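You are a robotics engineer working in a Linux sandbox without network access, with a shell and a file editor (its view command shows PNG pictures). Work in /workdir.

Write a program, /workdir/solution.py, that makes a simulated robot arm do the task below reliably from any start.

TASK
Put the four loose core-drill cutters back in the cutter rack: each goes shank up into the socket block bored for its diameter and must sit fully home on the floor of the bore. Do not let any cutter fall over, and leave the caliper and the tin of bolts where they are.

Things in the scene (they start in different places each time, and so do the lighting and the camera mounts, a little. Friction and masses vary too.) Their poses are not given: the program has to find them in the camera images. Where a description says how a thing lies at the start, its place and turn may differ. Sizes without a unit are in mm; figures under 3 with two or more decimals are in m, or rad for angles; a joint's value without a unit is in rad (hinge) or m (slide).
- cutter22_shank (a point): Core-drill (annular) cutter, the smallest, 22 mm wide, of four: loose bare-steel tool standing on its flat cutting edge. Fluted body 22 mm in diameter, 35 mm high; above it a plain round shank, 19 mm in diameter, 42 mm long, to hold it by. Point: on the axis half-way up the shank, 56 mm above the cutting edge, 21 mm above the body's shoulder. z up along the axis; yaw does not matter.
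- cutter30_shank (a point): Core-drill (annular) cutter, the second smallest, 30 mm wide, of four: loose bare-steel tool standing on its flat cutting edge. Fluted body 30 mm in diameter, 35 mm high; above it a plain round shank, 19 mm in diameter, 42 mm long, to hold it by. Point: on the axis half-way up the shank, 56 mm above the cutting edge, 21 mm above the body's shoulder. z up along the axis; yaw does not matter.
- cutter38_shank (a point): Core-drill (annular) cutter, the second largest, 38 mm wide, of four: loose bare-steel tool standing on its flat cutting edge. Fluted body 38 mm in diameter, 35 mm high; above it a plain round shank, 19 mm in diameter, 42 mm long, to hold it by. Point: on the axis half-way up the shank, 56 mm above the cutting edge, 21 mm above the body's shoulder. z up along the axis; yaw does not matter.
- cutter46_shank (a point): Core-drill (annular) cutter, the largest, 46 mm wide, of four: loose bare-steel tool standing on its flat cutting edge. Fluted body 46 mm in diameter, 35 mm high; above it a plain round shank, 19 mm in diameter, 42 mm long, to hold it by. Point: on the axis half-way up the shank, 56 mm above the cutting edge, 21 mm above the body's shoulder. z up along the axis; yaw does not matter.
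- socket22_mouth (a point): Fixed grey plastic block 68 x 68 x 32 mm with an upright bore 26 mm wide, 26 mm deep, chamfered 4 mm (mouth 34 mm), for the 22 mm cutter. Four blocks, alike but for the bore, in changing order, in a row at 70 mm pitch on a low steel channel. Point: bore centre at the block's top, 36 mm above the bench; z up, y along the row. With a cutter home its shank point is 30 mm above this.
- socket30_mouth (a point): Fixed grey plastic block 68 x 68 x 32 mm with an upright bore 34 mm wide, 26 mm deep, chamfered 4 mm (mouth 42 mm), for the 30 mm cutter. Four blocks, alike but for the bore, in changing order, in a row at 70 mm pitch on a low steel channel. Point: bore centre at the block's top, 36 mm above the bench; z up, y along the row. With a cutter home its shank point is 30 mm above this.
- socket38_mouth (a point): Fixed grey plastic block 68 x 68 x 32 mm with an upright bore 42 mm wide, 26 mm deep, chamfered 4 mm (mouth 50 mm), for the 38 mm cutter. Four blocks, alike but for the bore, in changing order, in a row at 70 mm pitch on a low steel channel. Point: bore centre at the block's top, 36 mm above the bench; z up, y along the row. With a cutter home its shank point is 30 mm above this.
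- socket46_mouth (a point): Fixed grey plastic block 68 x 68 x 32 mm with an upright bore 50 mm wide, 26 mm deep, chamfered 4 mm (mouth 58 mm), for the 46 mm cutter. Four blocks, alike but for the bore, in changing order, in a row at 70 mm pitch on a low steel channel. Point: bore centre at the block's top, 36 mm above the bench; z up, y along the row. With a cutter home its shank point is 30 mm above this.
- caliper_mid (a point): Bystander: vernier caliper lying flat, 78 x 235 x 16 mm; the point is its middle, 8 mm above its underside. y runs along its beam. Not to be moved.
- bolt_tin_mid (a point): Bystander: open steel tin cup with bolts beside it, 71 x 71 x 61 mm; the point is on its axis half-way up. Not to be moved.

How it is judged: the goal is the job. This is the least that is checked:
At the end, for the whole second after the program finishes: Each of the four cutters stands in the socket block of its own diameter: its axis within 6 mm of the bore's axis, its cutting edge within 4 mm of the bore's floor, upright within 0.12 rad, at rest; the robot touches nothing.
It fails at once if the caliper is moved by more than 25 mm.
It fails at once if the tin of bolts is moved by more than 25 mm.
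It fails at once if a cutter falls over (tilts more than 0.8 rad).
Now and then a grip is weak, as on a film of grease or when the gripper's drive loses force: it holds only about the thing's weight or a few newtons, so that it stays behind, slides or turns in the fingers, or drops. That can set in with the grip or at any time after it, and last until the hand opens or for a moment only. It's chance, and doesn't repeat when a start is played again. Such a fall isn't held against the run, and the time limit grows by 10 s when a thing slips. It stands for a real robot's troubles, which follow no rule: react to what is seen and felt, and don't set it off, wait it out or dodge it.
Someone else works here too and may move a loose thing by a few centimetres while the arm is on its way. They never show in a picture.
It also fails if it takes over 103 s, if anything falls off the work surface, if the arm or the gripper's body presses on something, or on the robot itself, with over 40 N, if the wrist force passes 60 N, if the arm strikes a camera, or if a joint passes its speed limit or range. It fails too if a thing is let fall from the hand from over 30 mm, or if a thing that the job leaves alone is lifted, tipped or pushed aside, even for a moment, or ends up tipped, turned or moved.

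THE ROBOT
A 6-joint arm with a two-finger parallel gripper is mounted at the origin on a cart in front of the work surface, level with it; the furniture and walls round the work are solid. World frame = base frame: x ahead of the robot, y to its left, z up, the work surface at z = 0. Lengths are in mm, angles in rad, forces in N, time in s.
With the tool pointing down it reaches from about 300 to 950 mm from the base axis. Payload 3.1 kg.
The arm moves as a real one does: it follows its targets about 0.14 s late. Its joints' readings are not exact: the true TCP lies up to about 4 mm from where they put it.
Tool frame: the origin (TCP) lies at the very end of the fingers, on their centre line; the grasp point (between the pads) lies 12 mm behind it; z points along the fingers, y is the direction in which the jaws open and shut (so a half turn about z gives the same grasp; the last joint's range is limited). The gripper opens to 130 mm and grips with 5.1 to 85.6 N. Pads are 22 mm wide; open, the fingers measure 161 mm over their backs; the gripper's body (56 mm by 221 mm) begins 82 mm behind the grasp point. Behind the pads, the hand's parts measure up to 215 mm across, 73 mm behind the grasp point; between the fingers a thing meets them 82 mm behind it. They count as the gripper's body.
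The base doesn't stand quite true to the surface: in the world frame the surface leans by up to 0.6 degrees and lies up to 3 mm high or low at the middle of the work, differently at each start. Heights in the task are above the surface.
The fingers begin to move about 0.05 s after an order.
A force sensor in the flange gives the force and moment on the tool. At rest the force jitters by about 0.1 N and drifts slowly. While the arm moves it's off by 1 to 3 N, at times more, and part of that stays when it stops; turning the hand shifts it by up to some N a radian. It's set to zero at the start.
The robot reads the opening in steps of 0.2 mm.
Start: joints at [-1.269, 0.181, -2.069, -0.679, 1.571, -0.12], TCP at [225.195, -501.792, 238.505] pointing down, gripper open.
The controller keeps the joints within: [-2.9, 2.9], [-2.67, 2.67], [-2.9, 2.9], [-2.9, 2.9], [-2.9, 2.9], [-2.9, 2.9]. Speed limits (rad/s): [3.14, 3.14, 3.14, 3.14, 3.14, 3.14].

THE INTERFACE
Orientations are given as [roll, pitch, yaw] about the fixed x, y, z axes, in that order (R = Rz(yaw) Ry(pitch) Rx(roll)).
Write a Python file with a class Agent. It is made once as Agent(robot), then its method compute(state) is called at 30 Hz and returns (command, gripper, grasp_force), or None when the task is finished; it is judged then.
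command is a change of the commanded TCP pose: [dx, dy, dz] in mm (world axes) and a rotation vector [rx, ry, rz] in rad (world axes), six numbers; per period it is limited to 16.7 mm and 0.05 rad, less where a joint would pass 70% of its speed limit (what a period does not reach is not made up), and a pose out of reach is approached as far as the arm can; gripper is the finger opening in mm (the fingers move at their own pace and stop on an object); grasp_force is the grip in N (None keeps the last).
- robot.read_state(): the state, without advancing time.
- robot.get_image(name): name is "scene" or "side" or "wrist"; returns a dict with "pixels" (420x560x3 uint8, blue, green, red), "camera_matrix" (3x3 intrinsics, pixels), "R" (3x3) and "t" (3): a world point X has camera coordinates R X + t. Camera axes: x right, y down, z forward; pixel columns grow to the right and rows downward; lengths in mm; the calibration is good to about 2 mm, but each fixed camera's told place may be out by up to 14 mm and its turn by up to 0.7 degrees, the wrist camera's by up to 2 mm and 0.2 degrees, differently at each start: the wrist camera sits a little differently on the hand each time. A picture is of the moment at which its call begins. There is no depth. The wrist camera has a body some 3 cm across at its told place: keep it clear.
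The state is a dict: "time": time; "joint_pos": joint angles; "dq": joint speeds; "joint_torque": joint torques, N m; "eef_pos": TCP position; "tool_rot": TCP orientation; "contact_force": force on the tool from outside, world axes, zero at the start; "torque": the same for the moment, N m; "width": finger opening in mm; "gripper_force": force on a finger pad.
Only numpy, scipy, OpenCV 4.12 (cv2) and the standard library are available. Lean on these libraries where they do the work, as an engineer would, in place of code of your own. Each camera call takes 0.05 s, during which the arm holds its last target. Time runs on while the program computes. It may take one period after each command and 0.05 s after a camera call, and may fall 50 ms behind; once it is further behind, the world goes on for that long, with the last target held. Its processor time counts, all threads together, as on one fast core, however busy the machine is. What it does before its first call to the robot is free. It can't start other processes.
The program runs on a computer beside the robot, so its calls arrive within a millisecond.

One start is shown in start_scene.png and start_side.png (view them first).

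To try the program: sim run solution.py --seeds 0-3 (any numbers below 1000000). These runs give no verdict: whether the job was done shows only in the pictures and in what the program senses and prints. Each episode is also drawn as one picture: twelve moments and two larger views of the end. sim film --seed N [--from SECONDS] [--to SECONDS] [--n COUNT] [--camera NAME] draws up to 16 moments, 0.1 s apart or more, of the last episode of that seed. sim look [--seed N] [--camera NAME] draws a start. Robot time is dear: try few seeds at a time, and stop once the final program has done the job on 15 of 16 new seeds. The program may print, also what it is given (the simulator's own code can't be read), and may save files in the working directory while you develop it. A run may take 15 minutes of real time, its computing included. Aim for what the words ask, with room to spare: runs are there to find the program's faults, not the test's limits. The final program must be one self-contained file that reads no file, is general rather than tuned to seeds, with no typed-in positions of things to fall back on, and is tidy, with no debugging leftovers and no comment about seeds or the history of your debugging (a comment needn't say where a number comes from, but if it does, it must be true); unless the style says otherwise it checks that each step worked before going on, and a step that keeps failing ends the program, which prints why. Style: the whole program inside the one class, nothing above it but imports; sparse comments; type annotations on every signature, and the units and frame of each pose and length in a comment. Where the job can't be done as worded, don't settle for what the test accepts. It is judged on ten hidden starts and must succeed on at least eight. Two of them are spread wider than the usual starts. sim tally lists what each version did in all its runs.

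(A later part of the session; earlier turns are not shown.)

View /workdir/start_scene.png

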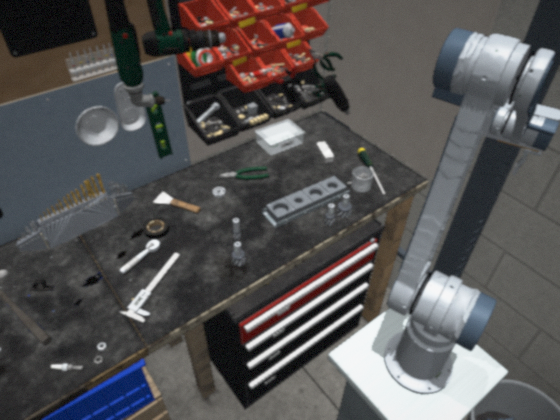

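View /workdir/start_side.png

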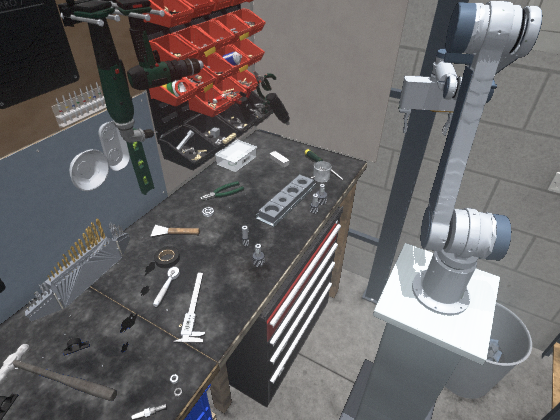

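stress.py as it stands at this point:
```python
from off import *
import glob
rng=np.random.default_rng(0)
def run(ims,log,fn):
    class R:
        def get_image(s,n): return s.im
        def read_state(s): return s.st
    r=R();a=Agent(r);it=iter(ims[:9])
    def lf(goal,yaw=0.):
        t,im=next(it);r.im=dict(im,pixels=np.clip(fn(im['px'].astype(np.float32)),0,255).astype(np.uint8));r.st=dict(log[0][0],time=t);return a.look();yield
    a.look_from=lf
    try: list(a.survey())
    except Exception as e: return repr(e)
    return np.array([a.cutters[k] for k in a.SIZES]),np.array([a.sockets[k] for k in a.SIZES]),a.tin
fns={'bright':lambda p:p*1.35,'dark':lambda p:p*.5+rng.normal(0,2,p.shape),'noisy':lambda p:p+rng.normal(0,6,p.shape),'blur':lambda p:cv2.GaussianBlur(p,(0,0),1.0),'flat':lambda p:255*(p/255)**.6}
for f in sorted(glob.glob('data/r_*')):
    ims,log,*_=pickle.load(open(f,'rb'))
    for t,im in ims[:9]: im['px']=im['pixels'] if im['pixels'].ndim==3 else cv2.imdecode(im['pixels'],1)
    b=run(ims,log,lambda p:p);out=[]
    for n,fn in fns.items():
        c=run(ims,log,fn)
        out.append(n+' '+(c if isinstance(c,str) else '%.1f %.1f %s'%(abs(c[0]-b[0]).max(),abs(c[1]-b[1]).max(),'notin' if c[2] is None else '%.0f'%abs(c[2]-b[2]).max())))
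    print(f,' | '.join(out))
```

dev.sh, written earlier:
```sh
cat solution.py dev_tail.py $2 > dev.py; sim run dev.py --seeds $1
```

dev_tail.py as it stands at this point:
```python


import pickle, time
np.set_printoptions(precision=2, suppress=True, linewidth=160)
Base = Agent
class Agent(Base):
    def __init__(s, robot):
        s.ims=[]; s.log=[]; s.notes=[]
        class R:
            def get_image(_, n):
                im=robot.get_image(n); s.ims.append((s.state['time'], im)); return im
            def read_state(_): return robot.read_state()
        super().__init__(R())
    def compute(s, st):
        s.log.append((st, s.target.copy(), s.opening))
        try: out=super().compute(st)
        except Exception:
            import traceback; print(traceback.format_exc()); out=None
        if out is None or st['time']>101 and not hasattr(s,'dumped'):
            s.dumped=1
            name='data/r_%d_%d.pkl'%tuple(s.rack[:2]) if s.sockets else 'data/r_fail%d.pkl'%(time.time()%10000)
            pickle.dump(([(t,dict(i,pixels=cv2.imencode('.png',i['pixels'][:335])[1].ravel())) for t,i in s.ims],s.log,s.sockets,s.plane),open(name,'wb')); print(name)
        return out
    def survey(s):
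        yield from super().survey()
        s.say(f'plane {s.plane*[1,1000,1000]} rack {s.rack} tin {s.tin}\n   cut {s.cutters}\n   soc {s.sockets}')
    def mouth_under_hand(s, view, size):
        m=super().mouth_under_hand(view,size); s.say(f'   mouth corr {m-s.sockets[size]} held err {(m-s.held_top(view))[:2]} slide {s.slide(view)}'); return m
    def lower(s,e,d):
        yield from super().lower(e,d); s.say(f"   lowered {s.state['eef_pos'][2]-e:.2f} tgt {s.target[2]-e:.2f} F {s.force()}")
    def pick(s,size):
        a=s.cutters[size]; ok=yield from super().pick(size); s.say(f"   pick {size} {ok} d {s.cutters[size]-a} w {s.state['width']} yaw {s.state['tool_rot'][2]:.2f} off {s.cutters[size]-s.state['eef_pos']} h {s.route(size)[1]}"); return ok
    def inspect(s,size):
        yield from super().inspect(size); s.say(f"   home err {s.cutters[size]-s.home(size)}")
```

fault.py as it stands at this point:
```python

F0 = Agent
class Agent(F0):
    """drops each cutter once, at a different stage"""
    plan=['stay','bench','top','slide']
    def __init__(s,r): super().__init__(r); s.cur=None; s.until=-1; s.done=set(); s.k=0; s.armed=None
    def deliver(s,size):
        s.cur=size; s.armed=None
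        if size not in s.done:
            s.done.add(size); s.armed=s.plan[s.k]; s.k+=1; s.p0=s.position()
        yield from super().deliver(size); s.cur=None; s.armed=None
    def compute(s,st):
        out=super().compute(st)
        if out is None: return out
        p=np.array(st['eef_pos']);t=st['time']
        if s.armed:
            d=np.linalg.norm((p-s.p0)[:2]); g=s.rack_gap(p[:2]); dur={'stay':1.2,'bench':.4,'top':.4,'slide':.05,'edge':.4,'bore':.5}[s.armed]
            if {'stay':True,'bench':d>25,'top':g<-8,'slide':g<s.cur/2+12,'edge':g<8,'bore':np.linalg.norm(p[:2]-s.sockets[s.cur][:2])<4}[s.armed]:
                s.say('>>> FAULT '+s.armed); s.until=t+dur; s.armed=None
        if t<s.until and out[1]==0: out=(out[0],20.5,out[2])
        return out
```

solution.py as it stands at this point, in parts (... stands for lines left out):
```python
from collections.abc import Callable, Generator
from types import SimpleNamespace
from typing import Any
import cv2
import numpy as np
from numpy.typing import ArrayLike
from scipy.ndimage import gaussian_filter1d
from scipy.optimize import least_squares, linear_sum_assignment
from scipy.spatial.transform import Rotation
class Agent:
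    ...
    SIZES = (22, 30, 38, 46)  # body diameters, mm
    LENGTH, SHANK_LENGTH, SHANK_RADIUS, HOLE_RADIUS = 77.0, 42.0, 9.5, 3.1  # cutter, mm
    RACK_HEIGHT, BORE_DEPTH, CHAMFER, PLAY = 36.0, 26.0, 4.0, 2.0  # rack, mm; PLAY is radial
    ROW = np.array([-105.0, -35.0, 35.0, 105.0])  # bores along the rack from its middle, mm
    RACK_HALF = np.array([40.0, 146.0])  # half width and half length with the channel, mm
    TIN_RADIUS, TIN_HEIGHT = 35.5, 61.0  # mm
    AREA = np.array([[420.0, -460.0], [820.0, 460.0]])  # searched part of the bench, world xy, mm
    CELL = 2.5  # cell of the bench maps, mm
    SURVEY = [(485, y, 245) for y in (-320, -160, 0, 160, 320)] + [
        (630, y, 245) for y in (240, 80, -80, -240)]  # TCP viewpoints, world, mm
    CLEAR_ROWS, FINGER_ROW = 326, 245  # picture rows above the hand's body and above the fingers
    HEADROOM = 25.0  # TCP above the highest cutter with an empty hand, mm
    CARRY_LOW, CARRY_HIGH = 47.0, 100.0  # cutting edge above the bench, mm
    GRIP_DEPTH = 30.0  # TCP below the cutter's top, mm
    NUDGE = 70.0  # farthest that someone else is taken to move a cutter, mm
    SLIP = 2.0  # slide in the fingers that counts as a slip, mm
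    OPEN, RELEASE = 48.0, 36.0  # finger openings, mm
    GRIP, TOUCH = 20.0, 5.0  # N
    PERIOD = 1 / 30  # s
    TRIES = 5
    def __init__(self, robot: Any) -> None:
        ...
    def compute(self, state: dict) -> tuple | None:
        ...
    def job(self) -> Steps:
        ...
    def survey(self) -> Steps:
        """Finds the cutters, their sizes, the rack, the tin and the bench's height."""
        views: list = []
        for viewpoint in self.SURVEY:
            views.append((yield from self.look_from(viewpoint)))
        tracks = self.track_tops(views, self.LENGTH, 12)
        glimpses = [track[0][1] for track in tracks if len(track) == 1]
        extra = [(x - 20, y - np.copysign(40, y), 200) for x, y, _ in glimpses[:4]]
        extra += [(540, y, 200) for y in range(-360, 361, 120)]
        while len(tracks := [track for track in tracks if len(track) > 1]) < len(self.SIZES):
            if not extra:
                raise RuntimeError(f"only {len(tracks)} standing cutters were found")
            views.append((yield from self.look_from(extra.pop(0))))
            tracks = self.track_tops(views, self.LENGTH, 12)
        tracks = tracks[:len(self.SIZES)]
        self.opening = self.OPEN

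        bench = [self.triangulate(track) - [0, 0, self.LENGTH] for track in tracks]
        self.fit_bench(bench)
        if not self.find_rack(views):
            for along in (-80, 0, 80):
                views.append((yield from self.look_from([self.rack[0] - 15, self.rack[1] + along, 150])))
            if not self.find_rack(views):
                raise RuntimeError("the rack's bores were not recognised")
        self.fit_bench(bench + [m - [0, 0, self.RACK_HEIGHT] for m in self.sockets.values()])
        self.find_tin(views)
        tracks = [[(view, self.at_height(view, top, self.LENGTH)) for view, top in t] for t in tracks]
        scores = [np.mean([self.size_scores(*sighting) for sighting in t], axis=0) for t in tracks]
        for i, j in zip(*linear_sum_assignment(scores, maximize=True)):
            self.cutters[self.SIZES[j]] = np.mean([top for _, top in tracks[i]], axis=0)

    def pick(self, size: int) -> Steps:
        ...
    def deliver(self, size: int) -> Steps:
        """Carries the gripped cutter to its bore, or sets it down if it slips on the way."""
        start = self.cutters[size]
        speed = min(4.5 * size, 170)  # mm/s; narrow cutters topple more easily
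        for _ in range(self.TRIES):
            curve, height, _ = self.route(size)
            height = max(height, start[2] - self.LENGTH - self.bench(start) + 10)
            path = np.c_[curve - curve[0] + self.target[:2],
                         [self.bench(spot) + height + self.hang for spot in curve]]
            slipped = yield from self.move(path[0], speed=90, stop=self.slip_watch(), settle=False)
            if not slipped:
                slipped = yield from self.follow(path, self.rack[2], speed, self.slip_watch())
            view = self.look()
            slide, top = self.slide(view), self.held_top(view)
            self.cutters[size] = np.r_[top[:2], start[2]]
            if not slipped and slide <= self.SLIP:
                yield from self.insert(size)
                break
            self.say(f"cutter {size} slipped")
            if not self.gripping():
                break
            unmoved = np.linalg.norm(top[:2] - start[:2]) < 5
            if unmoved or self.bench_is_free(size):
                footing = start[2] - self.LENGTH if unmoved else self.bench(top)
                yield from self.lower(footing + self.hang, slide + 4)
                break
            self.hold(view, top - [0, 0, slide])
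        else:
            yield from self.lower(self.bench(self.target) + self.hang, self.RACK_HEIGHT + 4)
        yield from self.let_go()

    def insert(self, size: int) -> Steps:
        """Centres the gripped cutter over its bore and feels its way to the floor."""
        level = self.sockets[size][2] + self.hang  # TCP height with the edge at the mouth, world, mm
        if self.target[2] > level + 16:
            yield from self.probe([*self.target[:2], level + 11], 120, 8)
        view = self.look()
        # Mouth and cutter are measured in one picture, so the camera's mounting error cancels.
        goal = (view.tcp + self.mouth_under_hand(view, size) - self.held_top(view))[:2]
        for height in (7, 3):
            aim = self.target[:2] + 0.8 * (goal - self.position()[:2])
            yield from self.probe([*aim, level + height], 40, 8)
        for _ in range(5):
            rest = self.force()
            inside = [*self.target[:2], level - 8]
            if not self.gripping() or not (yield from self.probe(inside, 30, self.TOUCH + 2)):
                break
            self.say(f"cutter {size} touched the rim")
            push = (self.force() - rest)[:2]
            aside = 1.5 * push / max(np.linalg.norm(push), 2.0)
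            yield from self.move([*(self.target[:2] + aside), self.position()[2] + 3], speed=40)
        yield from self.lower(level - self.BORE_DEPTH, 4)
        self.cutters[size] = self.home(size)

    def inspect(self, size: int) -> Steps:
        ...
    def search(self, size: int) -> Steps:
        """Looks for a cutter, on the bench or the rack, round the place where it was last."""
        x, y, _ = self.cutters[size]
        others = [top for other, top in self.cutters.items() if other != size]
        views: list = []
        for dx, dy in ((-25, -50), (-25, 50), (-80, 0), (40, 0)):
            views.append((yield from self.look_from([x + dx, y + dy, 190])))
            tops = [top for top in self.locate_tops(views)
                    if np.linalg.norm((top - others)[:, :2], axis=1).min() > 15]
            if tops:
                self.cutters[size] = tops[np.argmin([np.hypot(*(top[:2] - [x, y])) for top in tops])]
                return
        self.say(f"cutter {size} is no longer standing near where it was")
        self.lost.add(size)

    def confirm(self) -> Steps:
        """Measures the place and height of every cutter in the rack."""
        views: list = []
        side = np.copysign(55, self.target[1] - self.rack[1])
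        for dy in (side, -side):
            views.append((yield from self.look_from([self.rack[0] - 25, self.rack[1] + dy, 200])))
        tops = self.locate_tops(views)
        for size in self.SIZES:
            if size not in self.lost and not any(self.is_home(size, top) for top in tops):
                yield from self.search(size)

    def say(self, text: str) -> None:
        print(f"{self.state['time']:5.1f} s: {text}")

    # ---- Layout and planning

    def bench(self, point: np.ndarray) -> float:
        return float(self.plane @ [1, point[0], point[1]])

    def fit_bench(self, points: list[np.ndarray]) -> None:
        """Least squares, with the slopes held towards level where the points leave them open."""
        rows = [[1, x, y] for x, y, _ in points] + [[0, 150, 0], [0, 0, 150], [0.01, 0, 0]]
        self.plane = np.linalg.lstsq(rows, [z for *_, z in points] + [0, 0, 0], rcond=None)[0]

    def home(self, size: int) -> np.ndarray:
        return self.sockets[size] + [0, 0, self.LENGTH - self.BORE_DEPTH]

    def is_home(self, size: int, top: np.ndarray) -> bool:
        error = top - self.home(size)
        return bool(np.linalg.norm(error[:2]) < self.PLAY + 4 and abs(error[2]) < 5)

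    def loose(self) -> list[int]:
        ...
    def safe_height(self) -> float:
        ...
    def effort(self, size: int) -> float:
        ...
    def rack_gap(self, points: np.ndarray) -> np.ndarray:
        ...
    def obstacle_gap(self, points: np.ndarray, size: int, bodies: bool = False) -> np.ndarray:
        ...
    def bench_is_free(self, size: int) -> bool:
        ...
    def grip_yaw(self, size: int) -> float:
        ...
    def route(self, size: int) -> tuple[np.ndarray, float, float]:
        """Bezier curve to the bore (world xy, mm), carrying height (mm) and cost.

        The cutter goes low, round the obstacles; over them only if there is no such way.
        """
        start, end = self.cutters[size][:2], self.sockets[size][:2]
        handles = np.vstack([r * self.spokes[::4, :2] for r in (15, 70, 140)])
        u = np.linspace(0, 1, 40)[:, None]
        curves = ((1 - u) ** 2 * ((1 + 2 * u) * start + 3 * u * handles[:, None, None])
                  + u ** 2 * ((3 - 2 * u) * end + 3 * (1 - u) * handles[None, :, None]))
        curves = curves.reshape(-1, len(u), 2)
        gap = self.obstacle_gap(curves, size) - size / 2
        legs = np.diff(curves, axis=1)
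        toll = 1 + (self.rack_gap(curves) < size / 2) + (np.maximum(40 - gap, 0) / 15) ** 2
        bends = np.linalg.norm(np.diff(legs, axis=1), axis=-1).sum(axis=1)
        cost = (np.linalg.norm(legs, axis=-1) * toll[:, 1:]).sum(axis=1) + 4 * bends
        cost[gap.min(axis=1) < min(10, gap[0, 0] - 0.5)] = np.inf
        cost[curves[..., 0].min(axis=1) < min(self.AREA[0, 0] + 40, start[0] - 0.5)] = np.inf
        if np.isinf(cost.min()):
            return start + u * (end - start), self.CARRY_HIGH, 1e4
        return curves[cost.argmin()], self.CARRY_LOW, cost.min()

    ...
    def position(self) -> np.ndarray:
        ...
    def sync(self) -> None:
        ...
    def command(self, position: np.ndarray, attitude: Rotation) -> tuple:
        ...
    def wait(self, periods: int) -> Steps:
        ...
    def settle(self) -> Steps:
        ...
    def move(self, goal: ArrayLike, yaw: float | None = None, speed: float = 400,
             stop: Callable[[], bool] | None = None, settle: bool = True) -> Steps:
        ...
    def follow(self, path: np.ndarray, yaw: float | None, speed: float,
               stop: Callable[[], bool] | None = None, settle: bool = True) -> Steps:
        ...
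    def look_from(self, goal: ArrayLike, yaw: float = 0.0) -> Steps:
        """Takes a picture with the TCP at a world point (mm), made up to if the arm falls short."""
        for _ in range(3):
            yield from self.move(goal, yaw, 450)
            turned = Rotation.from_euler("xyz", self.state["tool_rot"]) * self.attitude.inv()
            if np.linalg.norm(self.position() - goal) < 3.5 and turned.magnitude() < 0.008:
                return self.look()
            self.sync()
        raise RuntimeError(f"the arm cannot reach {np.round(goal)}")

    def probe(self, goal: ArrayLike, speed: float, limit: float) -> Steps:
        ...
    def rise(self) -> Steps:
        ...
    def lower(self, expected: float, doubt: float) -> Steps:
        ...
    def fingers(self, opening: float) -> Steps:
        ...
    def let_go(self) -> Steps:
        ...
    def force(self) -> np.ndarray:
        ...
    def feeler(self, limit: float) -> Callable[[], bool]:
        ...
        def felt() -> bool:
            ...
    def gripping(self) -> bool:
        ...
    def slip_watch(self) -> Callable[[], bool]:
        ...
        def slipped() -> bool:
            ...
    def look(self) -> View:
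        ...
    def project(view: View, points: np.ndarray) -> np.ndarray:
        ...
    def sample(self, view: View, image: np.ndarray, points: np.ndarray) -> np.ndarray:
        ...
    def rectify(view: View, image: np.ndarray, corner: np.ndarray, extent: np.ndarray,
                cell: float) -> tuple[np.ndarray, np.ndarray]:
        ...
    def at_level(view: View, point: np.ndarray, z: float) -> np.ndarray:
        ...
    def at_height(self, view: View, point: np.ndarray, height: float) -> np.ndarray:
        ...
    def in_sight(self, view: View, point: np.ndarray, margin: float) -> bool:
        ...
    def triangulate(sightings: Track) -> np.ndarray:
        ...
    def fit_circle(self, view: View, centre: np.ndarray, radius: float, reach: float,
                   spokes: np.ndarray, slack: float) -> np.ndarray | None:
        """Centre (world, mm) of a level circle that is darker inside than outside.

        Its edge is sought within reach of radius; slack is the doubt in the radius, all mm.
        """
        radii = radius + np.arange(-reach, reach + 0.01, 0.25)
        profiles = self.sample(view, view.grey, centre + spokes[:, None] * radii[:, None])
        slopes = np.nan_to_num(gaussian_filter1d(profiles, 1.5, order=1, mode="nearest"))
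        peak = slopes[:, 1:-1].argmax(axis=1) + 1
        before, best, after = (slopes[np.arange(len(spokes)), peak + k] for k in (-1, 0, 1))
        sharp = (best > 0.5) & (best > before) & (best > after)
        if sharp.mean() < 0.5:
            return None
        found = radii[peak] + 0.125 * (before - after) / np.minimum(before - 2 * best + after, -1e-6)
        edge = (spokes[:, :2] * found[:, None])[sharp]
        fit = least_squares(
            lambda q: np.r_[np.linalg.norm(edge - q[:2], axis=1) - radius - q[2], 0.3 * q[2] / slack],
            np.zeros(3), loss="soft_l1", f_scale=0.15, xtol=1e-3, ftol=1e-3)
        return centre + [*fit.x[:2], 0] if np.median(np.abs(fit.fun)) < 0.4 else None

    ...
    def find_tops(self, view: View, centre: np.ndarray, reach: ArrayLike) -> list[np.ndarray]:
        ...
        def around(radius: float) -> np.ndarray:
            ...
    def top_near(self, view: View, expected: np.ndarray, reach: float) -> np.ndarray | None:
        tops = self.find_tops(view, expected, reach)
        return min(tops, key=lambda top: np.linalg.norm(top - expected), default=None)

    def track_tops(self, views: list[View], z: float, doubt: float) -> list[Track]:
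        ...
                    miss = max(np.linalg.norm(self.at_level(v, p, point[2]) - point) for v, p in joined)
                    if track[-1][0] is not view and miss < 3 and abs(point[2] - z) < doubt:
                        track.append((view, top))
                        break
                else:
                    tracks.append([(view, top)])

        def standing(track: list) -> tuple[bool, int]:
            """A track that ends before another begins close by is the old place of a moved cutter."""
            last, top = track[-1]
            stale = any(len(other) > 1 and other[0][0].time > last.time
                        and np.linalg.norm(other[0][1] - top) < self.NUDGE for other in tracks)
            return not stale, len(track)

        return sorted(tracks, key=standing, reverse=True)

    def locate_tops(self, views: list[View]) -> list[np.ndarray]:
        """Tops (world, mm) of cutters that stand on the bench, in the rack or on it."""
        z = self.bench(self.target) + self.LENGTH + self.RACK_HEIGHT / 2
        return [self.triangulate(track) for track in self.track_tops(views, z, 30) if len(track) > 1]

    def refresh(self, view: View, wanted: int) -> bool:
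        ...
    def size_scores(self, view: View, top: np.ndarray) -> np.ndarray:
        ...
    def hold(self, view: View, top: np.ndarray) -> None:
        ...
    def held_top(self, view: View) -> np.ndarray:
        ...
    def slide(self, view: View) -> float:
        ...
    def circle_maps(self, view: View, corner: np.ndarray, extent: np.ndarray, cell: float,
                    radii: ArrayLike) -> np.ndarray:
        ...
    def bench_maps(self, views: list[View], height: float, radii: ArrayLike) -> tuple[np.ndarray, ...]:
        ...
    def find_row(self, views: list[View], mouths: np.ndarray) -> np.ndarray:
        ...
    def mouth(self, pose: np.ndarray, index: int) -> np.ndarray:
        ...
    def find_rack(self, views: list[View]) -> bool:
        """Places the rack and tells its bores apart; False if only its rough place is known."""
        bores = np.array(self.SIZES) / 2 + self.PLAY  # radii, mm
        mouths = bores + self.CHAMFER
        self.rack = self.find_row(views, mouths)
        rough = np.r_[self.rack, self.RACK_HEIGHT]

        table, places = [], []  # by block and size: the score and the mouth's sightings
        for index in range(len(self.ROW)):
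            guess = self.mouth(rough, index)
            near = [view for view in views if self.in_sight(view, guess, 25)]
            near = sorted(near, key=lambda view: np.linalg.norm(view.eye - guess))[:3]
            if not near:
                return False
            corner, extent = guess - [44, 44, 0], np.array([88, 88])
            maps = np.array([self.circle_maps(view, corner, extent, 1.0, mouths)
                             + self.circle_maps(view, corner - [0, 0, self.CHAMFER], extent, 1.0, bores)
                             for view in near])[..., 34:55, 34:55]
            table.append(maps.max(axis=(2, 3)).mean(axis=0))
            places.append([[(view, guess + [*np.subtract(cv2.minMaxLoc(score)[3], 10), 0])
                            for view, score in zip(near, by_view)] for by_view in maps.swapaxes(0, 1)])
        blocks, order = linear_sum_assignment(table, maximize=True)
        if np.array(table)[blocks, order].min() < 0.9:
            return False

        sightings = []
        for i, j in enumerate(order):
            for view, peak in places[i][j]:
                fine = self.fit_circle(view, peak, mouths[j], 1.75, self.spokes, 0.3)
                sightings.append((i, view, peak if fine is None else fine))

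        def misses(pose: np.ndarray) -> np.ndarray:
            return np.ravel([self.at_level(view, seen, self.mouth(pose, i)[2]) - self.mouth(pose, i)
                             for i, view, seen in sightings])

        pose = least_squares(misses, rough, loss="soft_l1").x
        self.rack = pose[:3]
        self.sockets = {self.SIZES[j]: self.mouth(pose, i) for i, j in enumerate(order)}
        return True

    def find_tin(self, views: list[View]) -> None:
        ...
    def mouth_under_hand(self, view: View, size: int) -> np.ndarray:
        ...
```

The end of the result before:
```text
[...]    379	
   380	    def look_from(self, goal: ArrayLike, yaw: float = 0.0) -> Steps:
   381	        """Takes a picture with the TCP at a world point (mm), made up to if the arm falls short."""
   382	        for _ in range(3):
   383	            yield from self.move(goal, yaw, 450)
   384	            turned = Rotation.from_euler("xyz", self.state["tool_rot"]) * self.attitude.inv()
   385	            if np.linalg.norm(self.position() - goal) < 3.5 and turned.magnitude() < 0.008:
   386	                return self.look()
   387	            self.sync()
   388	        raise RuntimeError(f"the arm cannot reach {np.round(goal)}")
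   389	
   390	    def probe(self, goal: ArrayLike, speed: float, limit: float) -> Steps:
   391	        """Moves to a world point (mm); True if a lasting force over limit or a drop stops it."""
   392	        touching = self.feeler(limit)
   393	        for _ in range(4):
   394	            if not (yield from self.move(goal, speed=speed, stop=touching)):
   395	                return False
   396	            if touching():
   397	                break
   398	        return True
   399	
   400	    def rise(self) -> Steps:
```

```bash
cd /workdir; python3 - <<'E'
s=open('solution.py').read()
def rep(a,b,n=1):
    global s
    assert s.count(a)==n,(a,s.count(a))
    s=s.replace(a,b)
def block(start,end,new):
    global s
    i=s.index(start);j=s.index(end,i);s=s[:i]+new+s[j:]
block("        def standing(","    def locate_tops(",'''        def stale(track: list) -> bool:
            """A track that ends before another begins close by is the old place of a moved cutter."""
            last, top = track[-1]
            return any(len(other) > 1 and other[0][0].time > last.time
                       and np.linalg.norm(other[0][1] - top) < self.NUDGE for other in tracks)

        return sorted((track for track in tracks if not stale(track)), key=len, reverse=True)

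''')
rep("""        return min(tops, key=lambda top: np.linalg.norm(top - expected), default=None)""",
"""        return tops[np.linalg.norm(tops - expected, axis=1).argmin()] if tops else None""")
rep("""        fit = least_squares(
            lambda q: np.r_[np.linalg.norm(edge - q[:2], axis=1) - radius - q[2], 0.3 * q[2] / slack],
            np.zeros(3), loss="soft_l1", f_scale=0.15, xtol=1e-3, ftol=1e-3)
""","""
        def misses(change: np.ndarray) -> np.ndarray:
            return np.r_[np.linalg.norm(edge - change[:2], axis=1) - radius - change[2], 0.3 * change[2] / slack]

        fit = least_squares(misses, np.zeros(3), loss="soft_l1", f_scale=0.15, xtol=1e-3, ftol=1e-3)
""")
rep("""            near = sorted(near, key=lambda view: np.linalg.norm(view.eye - guess))[:3]
""","""            near = [near[i] for i in np.argsort([np.linalg.norm(view.eye - guess) for view in near])[:3]]
""")
rep("""        extra = [(x - 20""","""        # Further TCP viewpoints (world, mm) for cutters that were seen only once, or not at all.
        extra = [(x - 20""")
rep("""            for along in (-80, 0, 80):
                views.append((yield from self.look_from([self.rack[0] - 15, self.rack[1] + along, 150])))""",
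"""            for dy in (-80, 0, 80):  # closer viewpoints, world, mm
                views.append((yield from self.look_from([self.rack[0] - 15, self.rack[1] + dy, 150])))""")
rep("(-80, 0), (40, 0)):\n","(-80, 0), (40, 0)):  # viewpoint offsets, world, mm\n")
rep("self.target[1] - self.rack[1])\n","self.target[1] - self.rack[1])  # viewpoint offset, world y, mm\n")
rep("        for height in (7, 3):\n","        for height in (7, 3):  # cutting edge above the mouth, mm\n")
rep("""        for _ in range(5):
            rest""","""        for _ in range(self.TRIES):
            rest""")
rep("max(np.linalg.norm(push), 2.0)\n","max(np.linalg.norm(push), 2.0)  # world xy, mm\n")
rep("""if unmoved else self.bench(top)
""","""if unmoved else self.bench(top)  # world z, mm
""")
rep("""            path = np.c_[curve - curve[0] + self.target[:2],
""","""            path = np.c_[curve - curve[0] + self.target[:2],  # TCP, world, mm
""")
rep("""for r in (15, 70, 140)])
""","""for r in (15, 70, 140)])  # world xy, mm
""")
rep("""    def bench(self, point: np.ndarray) -> float:
""","""    def bench(self, point: np.ndarray) -> float:
        \"\"\"World height of the bench under a world point, mm.\"\"\"
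""")
rep('''"""Least squares, with the slopes held towards level where the points leave them open."""''','''"""Plane through world points (mm), held towards level where they leave its slope open."""''')
rep("""    def home(self, size: int) -> np.ndarray:
""","""    def home(self, size: int) -> np.ndarray:
        \"\"\"Top of a cutter that stands on the floor of its bore; world, mm.\"\"\"
""")
rep('''"""Takes a picture with the TCP at a world point (mm), made up to if the arm falls short."""''','''"""Brings the TCP to a world point (mm), checks that it got there and takes a picture."""''')
open('solution.py','w').write(s)
E
grep -n lambda solution.py; sed -n 400,700p solution.py; python3 stress.py | cut -c1-150
sed -i "s/plan=\['stay','bench','top','slide'\]/plan=['bench','bore','edge','bench']/" fault.py; sh dev.sh 5 fault.py | grep -v -e '   cut' -e '   soc' -e 'pick' -e 'mouth corr'
```

```text
                break
        return True

    def rise(self) -> Steps:
        height = max(self.safe_height(), self.target[2] + self.GRIP_DEPTH + self.HEADROOM)
        yield from self.move([*self.target[:2], height], speed=200)

    def lower(self, expected: float, doubt: float) -> Steps:
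        """Sets the cutter down by feel, which should be at a TCP height of expected +- doubt, mm."""
        near = [*self.target[:2], min(expected + doubt, self.target[2])]
        if self.gripping() and not (yield from self.probe(near, 50, self.TOUCH)):
            yield from self.probe([*near[:2], expected - 6], 15, self.TOUCH)

    def fingers(self, opening: float) -> Steps:
        self.opening = opening
        yield from self.wait(4)
        for _ in range(45):
            before = self.state["width"]
            yield from self.wait(2)
            if abs(self.state["width"] - before) < 0.3:
                break

    def let_go(self) -> Steps:
        yield from self.fingers(self.RELEASE)
        yield from self.rise()

    def force(self) -> np.ndarray:
        return np.array(self.state["contact_force"], float)

    def feeler(self, limit: float) -> Callable[[], bool]:
        """Tells when the force has changed by more than limit or a gripped cutter is gone."""
        rest, holding = self.force(), self.gripping()

        def felt() -> bool:
            return bool(np.linalg.norm(self.force() - rest) > limit) or (holding and not self.gripping())

        return felt

    def gripping(self) -> bool:
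        return abs(self.state["width"] - 2 * self.SHANK_RADIUS) < 3

    def slip_watch(self) -> Callable[[], bool]:
        bump, squeeze = self.feeler(15), self.state["gripper_force"]
        due = self.state["time"] + 0.15

        def slipped() -> bool:
            nonlocal due
            if bump() or self.state["gripper_force"] < 0.7 * squeeze:
                return True
            if self.state["time"] < due:
                return False
            due = self.state["time"] + 0.2
            return self.slide(self.look()) > self.SLIP

        return slipped

    # ---- Camera geometry

    def look(self) -> View:
        self.state = self.robot.read_state()
        image = self.robot.get_image("wrist")
        rotation, shift = np.array(image["R"]), np.array(image["t"])  # world to camera, mm
        grey = cv2.cvtColor(image["pixels"], cv2.COLOR_BGR2GRAY)[:self.CLEAR_ROWS].astype(np.float32)
        return SimpleNamespace(R=rotation, t=shift, eye=-rotation.T @ shift, grey=grey,
                               log=np.log(grey + 10), tops=None, time=self.state["time"], tcp=self.position(),
                               P=np.array(image["camera_matrix"]) @ np.c_[rotation, shift])

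    @staticmethod
    def project(view: View, points: np.ndarray) -> np.ndarray:
        pixels = points @ view.P[:, :3].T + view.P[:, 3]
        return pixels[..., :2] / pixels[..., 2:]

    def sample(self, view: View, image: np.ndarray, points: np.ndarray) -> np.ndarray:
        pixels = self.project(view, points).astype(np.float32).reshape(-1, points.shape[-2], 2)
        values = cv2.remap(image, pixels, None, cv2.INTER_LINEAR, borderValue=np.nan)
        return values.reshape(points.shape[:-1])

    @staticmethod
    def rectify(view: View, image: np.ndarray, corner: np.ndarray, extent: np.ndarray,
                cell: float) -> tuple[np.ndarray, np.ndarray]:
        """Map of the level plane through corner (world, mm), columns along x, and its valid cells."""
        warp = np.c_[view.P[:, :2] * cell, view.P @ np.r_[corner, 1]]
        shape = tuple(int(length / cell) + 1 for length in extent)
        flags = cv2.WARP_INVERSE_MAP | cv2.INTER_LINEAR
        valid = cv2.warpPerspective(np.ones_like(image), warp, shape, flags=flags) > 0.99
        return cv2.warpPerspective(image, warp, shape, None, flags, cv2.BORDER_REPLICATE), valid

    @staticmethod
    def at_level(view: View, point: np.ndarray, z: float) -> np.ndarray:
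        """Slides a world point along its line of sight to the world height z, mm."""
        return view.eye + (point - view.eye) * (z - view.eye[2]) / (point[2] - view.eye[2])

    def at_height(self, view: View, point: np.ndarray, height: float) -> np.ndarray:
        return self.at_level(view, point, self.bench(point) + height)

    def in_sight(self, view: View, point: np.ndarray, margin: float) -> bool:
        """margin: pixels kept clear of the picture's edges and the fingers."""
        column, row = self.project(view, point)
        return margin < column < view.grey.shape[1] - margin and margin < row < self.FINGER_ROW - margin

    @staticmethod
    def triangulate(sightings: Track) -> np.ndarray:
        rows, values = [], []
        for view, point in sightings:
            ray = point - view.eye
            rows.append(np.eye(3) - np.outer(ray, ray) / (ray @ ray))
            values.append(rows[-1] @ point)
        return np.linalg.lstsq(np.vstack(rows), np.hstack(values), rcond=None)[0]

    def fit_circle(self, view: View, centre: np.ndarray, radius: float, reach: float,
                   spokes: np.ndarray, slack: float) -> np.ndarray | None:
        """Centre (world, mm) of a level circle that is darker inside than outside.

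        Its edge is sought within reach of radius; slack is the doubt in the radius, all mm.
        """
        radii = radius + np.arange(-reach, reach + 0.01, 0.25)
        profiles = self.sample(view, view.grey, centre + spokes[:, None] * radii[:, None])
        slopes = np.nan_to_num(gaussian_filter1d(profiles, 1.5, order=1, mode="nearest"))
        peak = slopes[:, 1:-1].argmax(axis=1) + 1
        before, best, after = (slopes[np.arange(len(spokes)), peak + k] for k in (-1, 0, 1))
        sharp = (best > 0.5) & (best > before) & (best > after)
        if sharp.mean() < 0.5:
            return None
        found = radii[peak] + 0.125 * (before - after) / np.minimum(before - 2 * best + after, -1e-6)
        edge = (spokes[:, :2] * found[:, None])[sharp]

        def misses(change: np.ndarray) -> np.ndarray:
            return np.r_[np.linalg.norm(edge - change[:2], axis=1) - radius - change[2], 0.3 * change[2] / slack]

        fit = least_squares(misses, np.zeros(3), loss="soft_l1", f_scale=0.15, xtol=1e-3, ftol=1e-3)
        return centre + [*fit.x[:2], 0] if np.median(np.abs(fit.fun)) < 0.4 else None

    # ---- Seeing cutters

    def find_tops(self, view: View, centre: np.ndarray, reach: ArrayLike) -> list[np.ndarray]:
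        """Shank tops (bright rings round a dark hole) within reach of centre; world, mm."""
        half = np.broadcast_to(reach, 2) + 14.0
        corner = centre - [*half, 0]
        flat, valid = self.rectify(view, view.log, corner, 2 * half, 1.0)
        flat = cv2.GaussianBlur(flat, (0, 0), 0.7)
        inner = (flat.shape[1] - 28, flat.shape[0] - 28)
        middle = (np.array(flat.shape[::-1]) - 1) / 2

        def around(radius: float) -> np.ndarray:
            return np.array([cv2.getRectSubPix(flat, inner, tuple(middle + radius * spoke))
                             for spoke in self.spokes[::4, :2]])

        ring = np.minimum(around(5.3), around(7.3))
        hole = ring.min(axis=0) - cv2.blur(flat, (3, 3))[14:-14, 14:-14]
        outline = np.clip((ring - around(12.0)) / 0.3, -1, 1).mean(axis=0)
        valid = cv2.erode(valid.astype(np.uint8), np.ones((15, 15)))[14:-14, 14:-14]
        score = cv2.GaussianBlur((hole + 0.4 * outline * (hole > 0.1)) * valid, (0, 0), 0.7)
        rows, columns = np.nonzero((score > 0.38) & (score == cv2.dilate(score, np.ones((15, 15)))))
        tops = [self.fit_circle(view, corner + [x + 14, y + 14, 0], self.HOLE_RADIUS, 2.0, self.spokes, 1.0)
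                for x, y in zip(columns, rows)]
        return [top for top in tops if top is not None]

    def top_near(self, view: View, expected: np.ndarray, reach: float) -> np.ndarray | None:
        tops = self.find_tops(view, expected, reach)
        return tops[np.linalg.norm(tops - expected, axis=1).argmin()] if tops else None

    def track_tops(self, views: list[View], z: float, doubt: float) -> list[Track]:
        """Sightings grouped by cutter, best attested first, for tops at world height z +- doubt, mm."""
        tracks: list = []
        for view in views:
            if view.tops is None:
                view.tops = [top for top in self.find_tops(view, np.r_[view.eye[:2] - [25, 0], z], (130, 270))
                             if np.all((self.AREA[0] < top[:2]) & (top[:2] < self.AREA[1]))]
            for top in view.tops:
                for track in tracks:
                    joined = track + [(view, top)]
                    point = self.triangulate(joined)
                    miss = max(np.linalg.norm(self.at_level(v, p, point[2]) - point) for v, p in joined)
                    if track[-1][0] is not view and miss < 3 and abs(point[2] - z) < doubt:
                        track.append((view, top))
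                        break
                else:
                    tracks.append([(view, top)])

        def stale(track: list) -> bool:
            """A track that ends before another begins close by is the old place of a moved cutter."""
            last, top = track[-1]
            return any(len(other) > 1 and other[0][0].time > last.time
                       and np.linalg.norm(other[0][1] - top) < self.NUDGE for other in tracks)

        return sorted((track for track in tracks if not stale(track)), key=len, reverse=True)

    def locate_tops(self, views: list[View]) -> list[np.ndarray]:
        """Tops (world, mm) of cutters that stand on the bench, in the rack or on it."""
        z = self.bench(self.target) + self.LENGTH + self.RACK_HEIGHT / 2
        return [self.triangulate(track) for track in self.track_tops(views, z, 30) if len(track) > 1]

    def refresh(self, view: View, wanted: int) -> bool:
        """Updates the wanted cutter's place and that of any moved neighbour; False if it is unseen."""
        tops = self.find_tops(view, np.r_[view.tcp[:2], self.cutters[wanted][2]], 110)
        if not tops:
            return False
        known = np.array([self.cutters[size] for size in self.SIZES])
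        places = np.array([[self.at_level(view, top, z) for top in tops] for z in known[:, 2]])
        moved = np.linalg.norm(places - known[:, None], axis=-1)
        seen = False
        for i, j in zip(*linear_sum_assignment(np.sqrt(np.minimum(moved, self.NUDGE)))):
            if moved[i, j] < self.NUDGE and (self.SIZES[i] == wanted or moved[i, j] > 8):
                self.cutters[self.SIZES[i]] = places[i, j]
                seen |= self.SIZES[i] == wanted
        return seen

    def size_scores(self, view: View, top: np.ndarray) -> np.ndarray:
        """Share of each size's shoulder outline that shows as an edge."""
        shoulder = top - [0, 0, self.SHANK_LENGTH]
        radii = np.array(self.SIZES[1:])[:, None] / 2 + np.arange(-1.5, 1, 0.6)
        points = shoulder + self.spokes * radii[..., None, None]
        pixel = np.linalg.norm(shoulder - view.eye) / 400  # mm
        across, along = (np.abs(self.sample(view, view.log, points + pixel * way)
                                - self.sample(view, view.log, points - pixel * way))
                         for way in (self.spokes, np.roll(self.spokes, 12, axis=0)))
        edge = np.nan_to_num(np.clip((across - 2 * along) / 0.12, 0, 1)).max(axis=1)
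        shank = self.at_level(view, top, shoulder[2]) - shoulder
        outline = points[:, 2] - shoulder
        up = np.clip(outline @ shank / (shank @ shank + 1e-9), 0, 1)
        shown = np.linalg.norm(outline - up[..., None] * shank, axis=-1) > self.SHANK_RADIUS + 1 + 2 * up
        # The smallest shoulder merges with the shank's outline, so it gets a neutral score.
        return np.r_[0.55, (edge * shown).sum(axis=1) / shown.sum(axis=1)]

    def hold(self, view: View, top: np.ndarray) -> None:
        """Notes how the cutter with this top (world, mm) sits in the hand."""
        self.held = view.R @ top + view.t
        self.hang = view.tcp[2] - top[2] + self.LENGTH

    def held_top(self, view: View) -> np.ndarray:
        return view.R.T @ (self.held - view.t)

    def slide(self, view: View) -> float:
        """How far the gripped cutter has slid down in the fingers, mm; all the way if unseen."""
        expected = self.held_top(view)
        seen = self.top_near(view, expected, 18)
        if seen is None:
            return self.GRIP_DEPTH
        sight = expected - view.eye
        return float(np.linalg.norm(seen - expected) * abs(sight[2]) / np.linalg.norm(sight[:2]))

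    # ---- Seeing the rack and the tin

    def circle_maps(self, view: View, corner: np.ndarray, extent: np.ndarray, cell: float,
                    radii: ArrayLike) -> np.ndarray:
        """How well a level circle of each radius (mm) round each map cell follows the edges."""
        flat, valid = self.rectify(view, view.log[:self.FINGER_ROW], corner, extent, cell)
        gx, gy = cv2.Sobel(flat, -1, 1, 0) / 8, cv2.Sobel(flat, -1, 0, 1) / 8
        weight = valid / (gx ** 2 + gy ** 2 + (0.01 * cell) ** 2)
        cos2, sin2 = (gx ** 2 - gy ** 2) * weight, 2 * gx * gy * weight
        maps = []
        for radius in radii:
            half = int(radius / cell) + 2
            y, x = np.mgrid[-half:half + 1, -half:half + 1] * cell
            ring = np.exp(-0.5 * ((np.hypot(x, y) - radius) / (0.7 * cell)) ** 2)
            ring = ring / ring.sum() * np.exp(2j * np.arctan2(y, x))
            maps.append(cv2.filter2D(cos2, -1, ring.real, borderType=cv2.BORDER_CONSTANT)
                        + cv2.filter2D(sin2, -1, ring.imag, borderType=cv2.BORDER_CONSTANT))
        return np.array(maps)

    def bench_maps(self, views: list[View], height: float, radii: ArrayLike) -> tuple[np.ndarray, ...]:
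        """Circle score, log brightness and world xy (mm) of the area's cells, height (mm) above the bench."""
        low, high = self.AREA
        corner = np.r_[low, self.bench((low + high) / 2) + height]
        score = np.max([self.circle_maps(view, corner, high - low, self.CELL, radii) for view in views], axis=(0, 1))
        flats, valid = zip(*(self.rectify(view, view.log[:self.FINGER_ROW], corner, high - low, self.CELL)
                             for view in views))
        light = np.ma.array(flats, mask=~np.array(valid)).mean(axis=0)
        light = (light - np.ma.median(light)).filled(0).astype(np.float32)
        return score, light, low + self.CELL * np.dstack(np.indices(score.shape)[::-1])

    def find_row(self, views: list[View], mouths: np.ndarray) -> np.ndarray:
        """Rough middle (world xy, mm) and yaw of four round mouths (radii, mm) in pale blocks."""
        score, light, cells = self.bench_maps(views, self.RACK_HEIGHT, mouths)
        score = cv2.dilate(score, np.ones((3, 3))) + 2 * cv2.blur(np.clip(light, 0, 0.6), (25, 25))
        middle = (np.array(score.shape[::-1]) - 1) / 2
        yaws = np.radians(np.arange(-90, 90, 1.5))
        votes = np.array([sum(cv2.getRectSubPix(score, score.shape[::-1], tuple(middle + bore / self.CELL))
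                              for bore in np.outer(self.ROW, [-np.sin(yaw), np.cos(yaw)])) for yaw in yaws])
        best, row, column = np.unravel_index(votes.argmax(), votes.shape)
        return np.r_[cells[row, column], yaws[best]]

    def mouth(self, pose: np.ndarray, index: int) -> np.ndarray:
        """Mouth centre (world, mm); pose: rack's middle (world xy, mm), yaw, height above the bench (mm)."""
        spot = pose[:2] + self.ROW[index] * np.array([-np.sin(pose[2]), np.cos(pose[2])])
        return np.r_[spot, self.bench(spot) + pose[3]]

    def find_rack(self, views: list[View]) -> bool:
        """Places the rack and tells its bores apart; False if only its rough place is known."""
        bores = np.array(self.SIZES) / 2 + self.PLAY  # radii, mm
        mouths = bores + self.CHAMFER
        self.rack = self.find_row(views, mouths)
        rough = np.r_[self.rack, self.RACK_HEIGHT]

        table, places = [], []  # by block and size: the score and the mouth's sightings
        for index in range(len(self.ROW)):
            guess = self.mouth(rough, index)
            near = [view for view in views if self.in_sight(view, guess, 25)]
            near = [near[i] for i in np.argsort([np.linalg.norm(view.eye - guess) for view in near])[:3]]
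            if not near:
                return False
data/r_631_-110.pkl bright 0.2 0.5 0 | dark 0.1 0.2 0 | noisy 0.0 0.1 0 | blur 0.3 0.8 0 | flat 0.0 0.1 0
data/r_652_60.pkl bright RuntimeError('generator raised StopIteration') | dark 0.0 0.0 0 | noisy 0.1 0.3 0 | blur 0.2 0.4 0 | flat 0.1 0.0 0
data/r_665_34.pkl bright 0.3 0.6 0 | dark 0.0 0.1 0 | noisy 0.0 0.1 0 | blur 0.2 0.3 0 | flat 0.1 0.0 0
data/r_673_-2.pkl bright RuntimeError('generator raised StopIteration') | dark 0.1 0.1 0 | noisy 0.1 0.1 0 | blur 0.2 0.4 0 | flat 0.2 0.0 0
data/r_681_-18.pkl bright 0.4 0.5 0 | dark 0.0 0.0 0 | noisy 0.1 0.1 0 | blur 0.2 0.3 0 | flat 0.1 0.0 0
data/r_697_-123.pkl bright 0.1 0.2 2 | dark 0.1 0.2 2 | noisy 0.3 0.1 0 | blur 0.1 0.3 2 | flat 0.1 0.0 2
data/r_699_-48.pkl bright 0.1 0.3 2 | dark 0.0 0.0 0 | noisy 0.1 0.1 2 | blur 0.1 0.3 0 | flat 0.1 0.0 2
seed 5: ran (77.85 s, 2.85 s of it while the program computed)
  peaks (forces smoothed over 0.04 s; joint_speed as a share of its limit): {'wrist_N': 19.69, 'joint_speed': 0.37}
  printed:
     10.6 s: plane [-1.63  3.47  3.96] rack [665.99  34.86  -0.09] tin [ 652.5 -330. ]
     18.0 s: >>> FAULT bench
     18.4 s: cutter 46 slipped
     18.8 s:    lowered 46.30 tgt 46.18 F [-1.38 -1.99  0.29]
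     21.8 s: cutter 46 is not home yet
     21.8 s:    home err [-118.65  -23.08  -11.48]
     30.4 s:    lowered -0.69 tgt -3.75 F [-2.96 -1.42  8.86]
     31.5 s: cutter 46 is home
     31.5 s:    home err [1.83 0.3  0.  ]
     39.6 s: >>> FAULT bore
     39.9 s: cutter 22 slipped
     40.3 s: cutter 22 slipped
     43.6 s: cutter 22 is home
     43.6 s:    home err [-0.36  0.13 -0.45]
     49.9 s: >>> FAULT edge
     50.3 s: cutter 38 slipped
     52.8 s: cutter 38 touched the rim
     54.1 s: cutter 38 touched the rim
     55.4 s: cutter 38 touched the rim
     56.6 s: cutter 38 touched the rim
     57.8 s: cutter 38 touched the rim
     58.9 s:    lowered 30.89 tgt 22.46 F [-0.4  -0.68 16.58]
     63.7 s: cutter 38 is no longer standing near where it was
     63.7 s:    home err [0. 0. 0.]
     68.4 s: >>> FAULT bench
     68.8 s: cutter 30 slipped
     69.2 s:    lowered 42.32 tgt 41.31 F [-1.2  -2.01  0.22]
     74.2 s: cutter 30 is no longer standing near where it was
     74.2 s:    home err [-143.37 -186.44  -11.61]
     76.2 s: giving up: cutters [30, 38] fell over or are out of sight
    data/r_665_34.pkl
seed 5 drawn, picture: /workdir/pics/film_14_5.png
1 run
```

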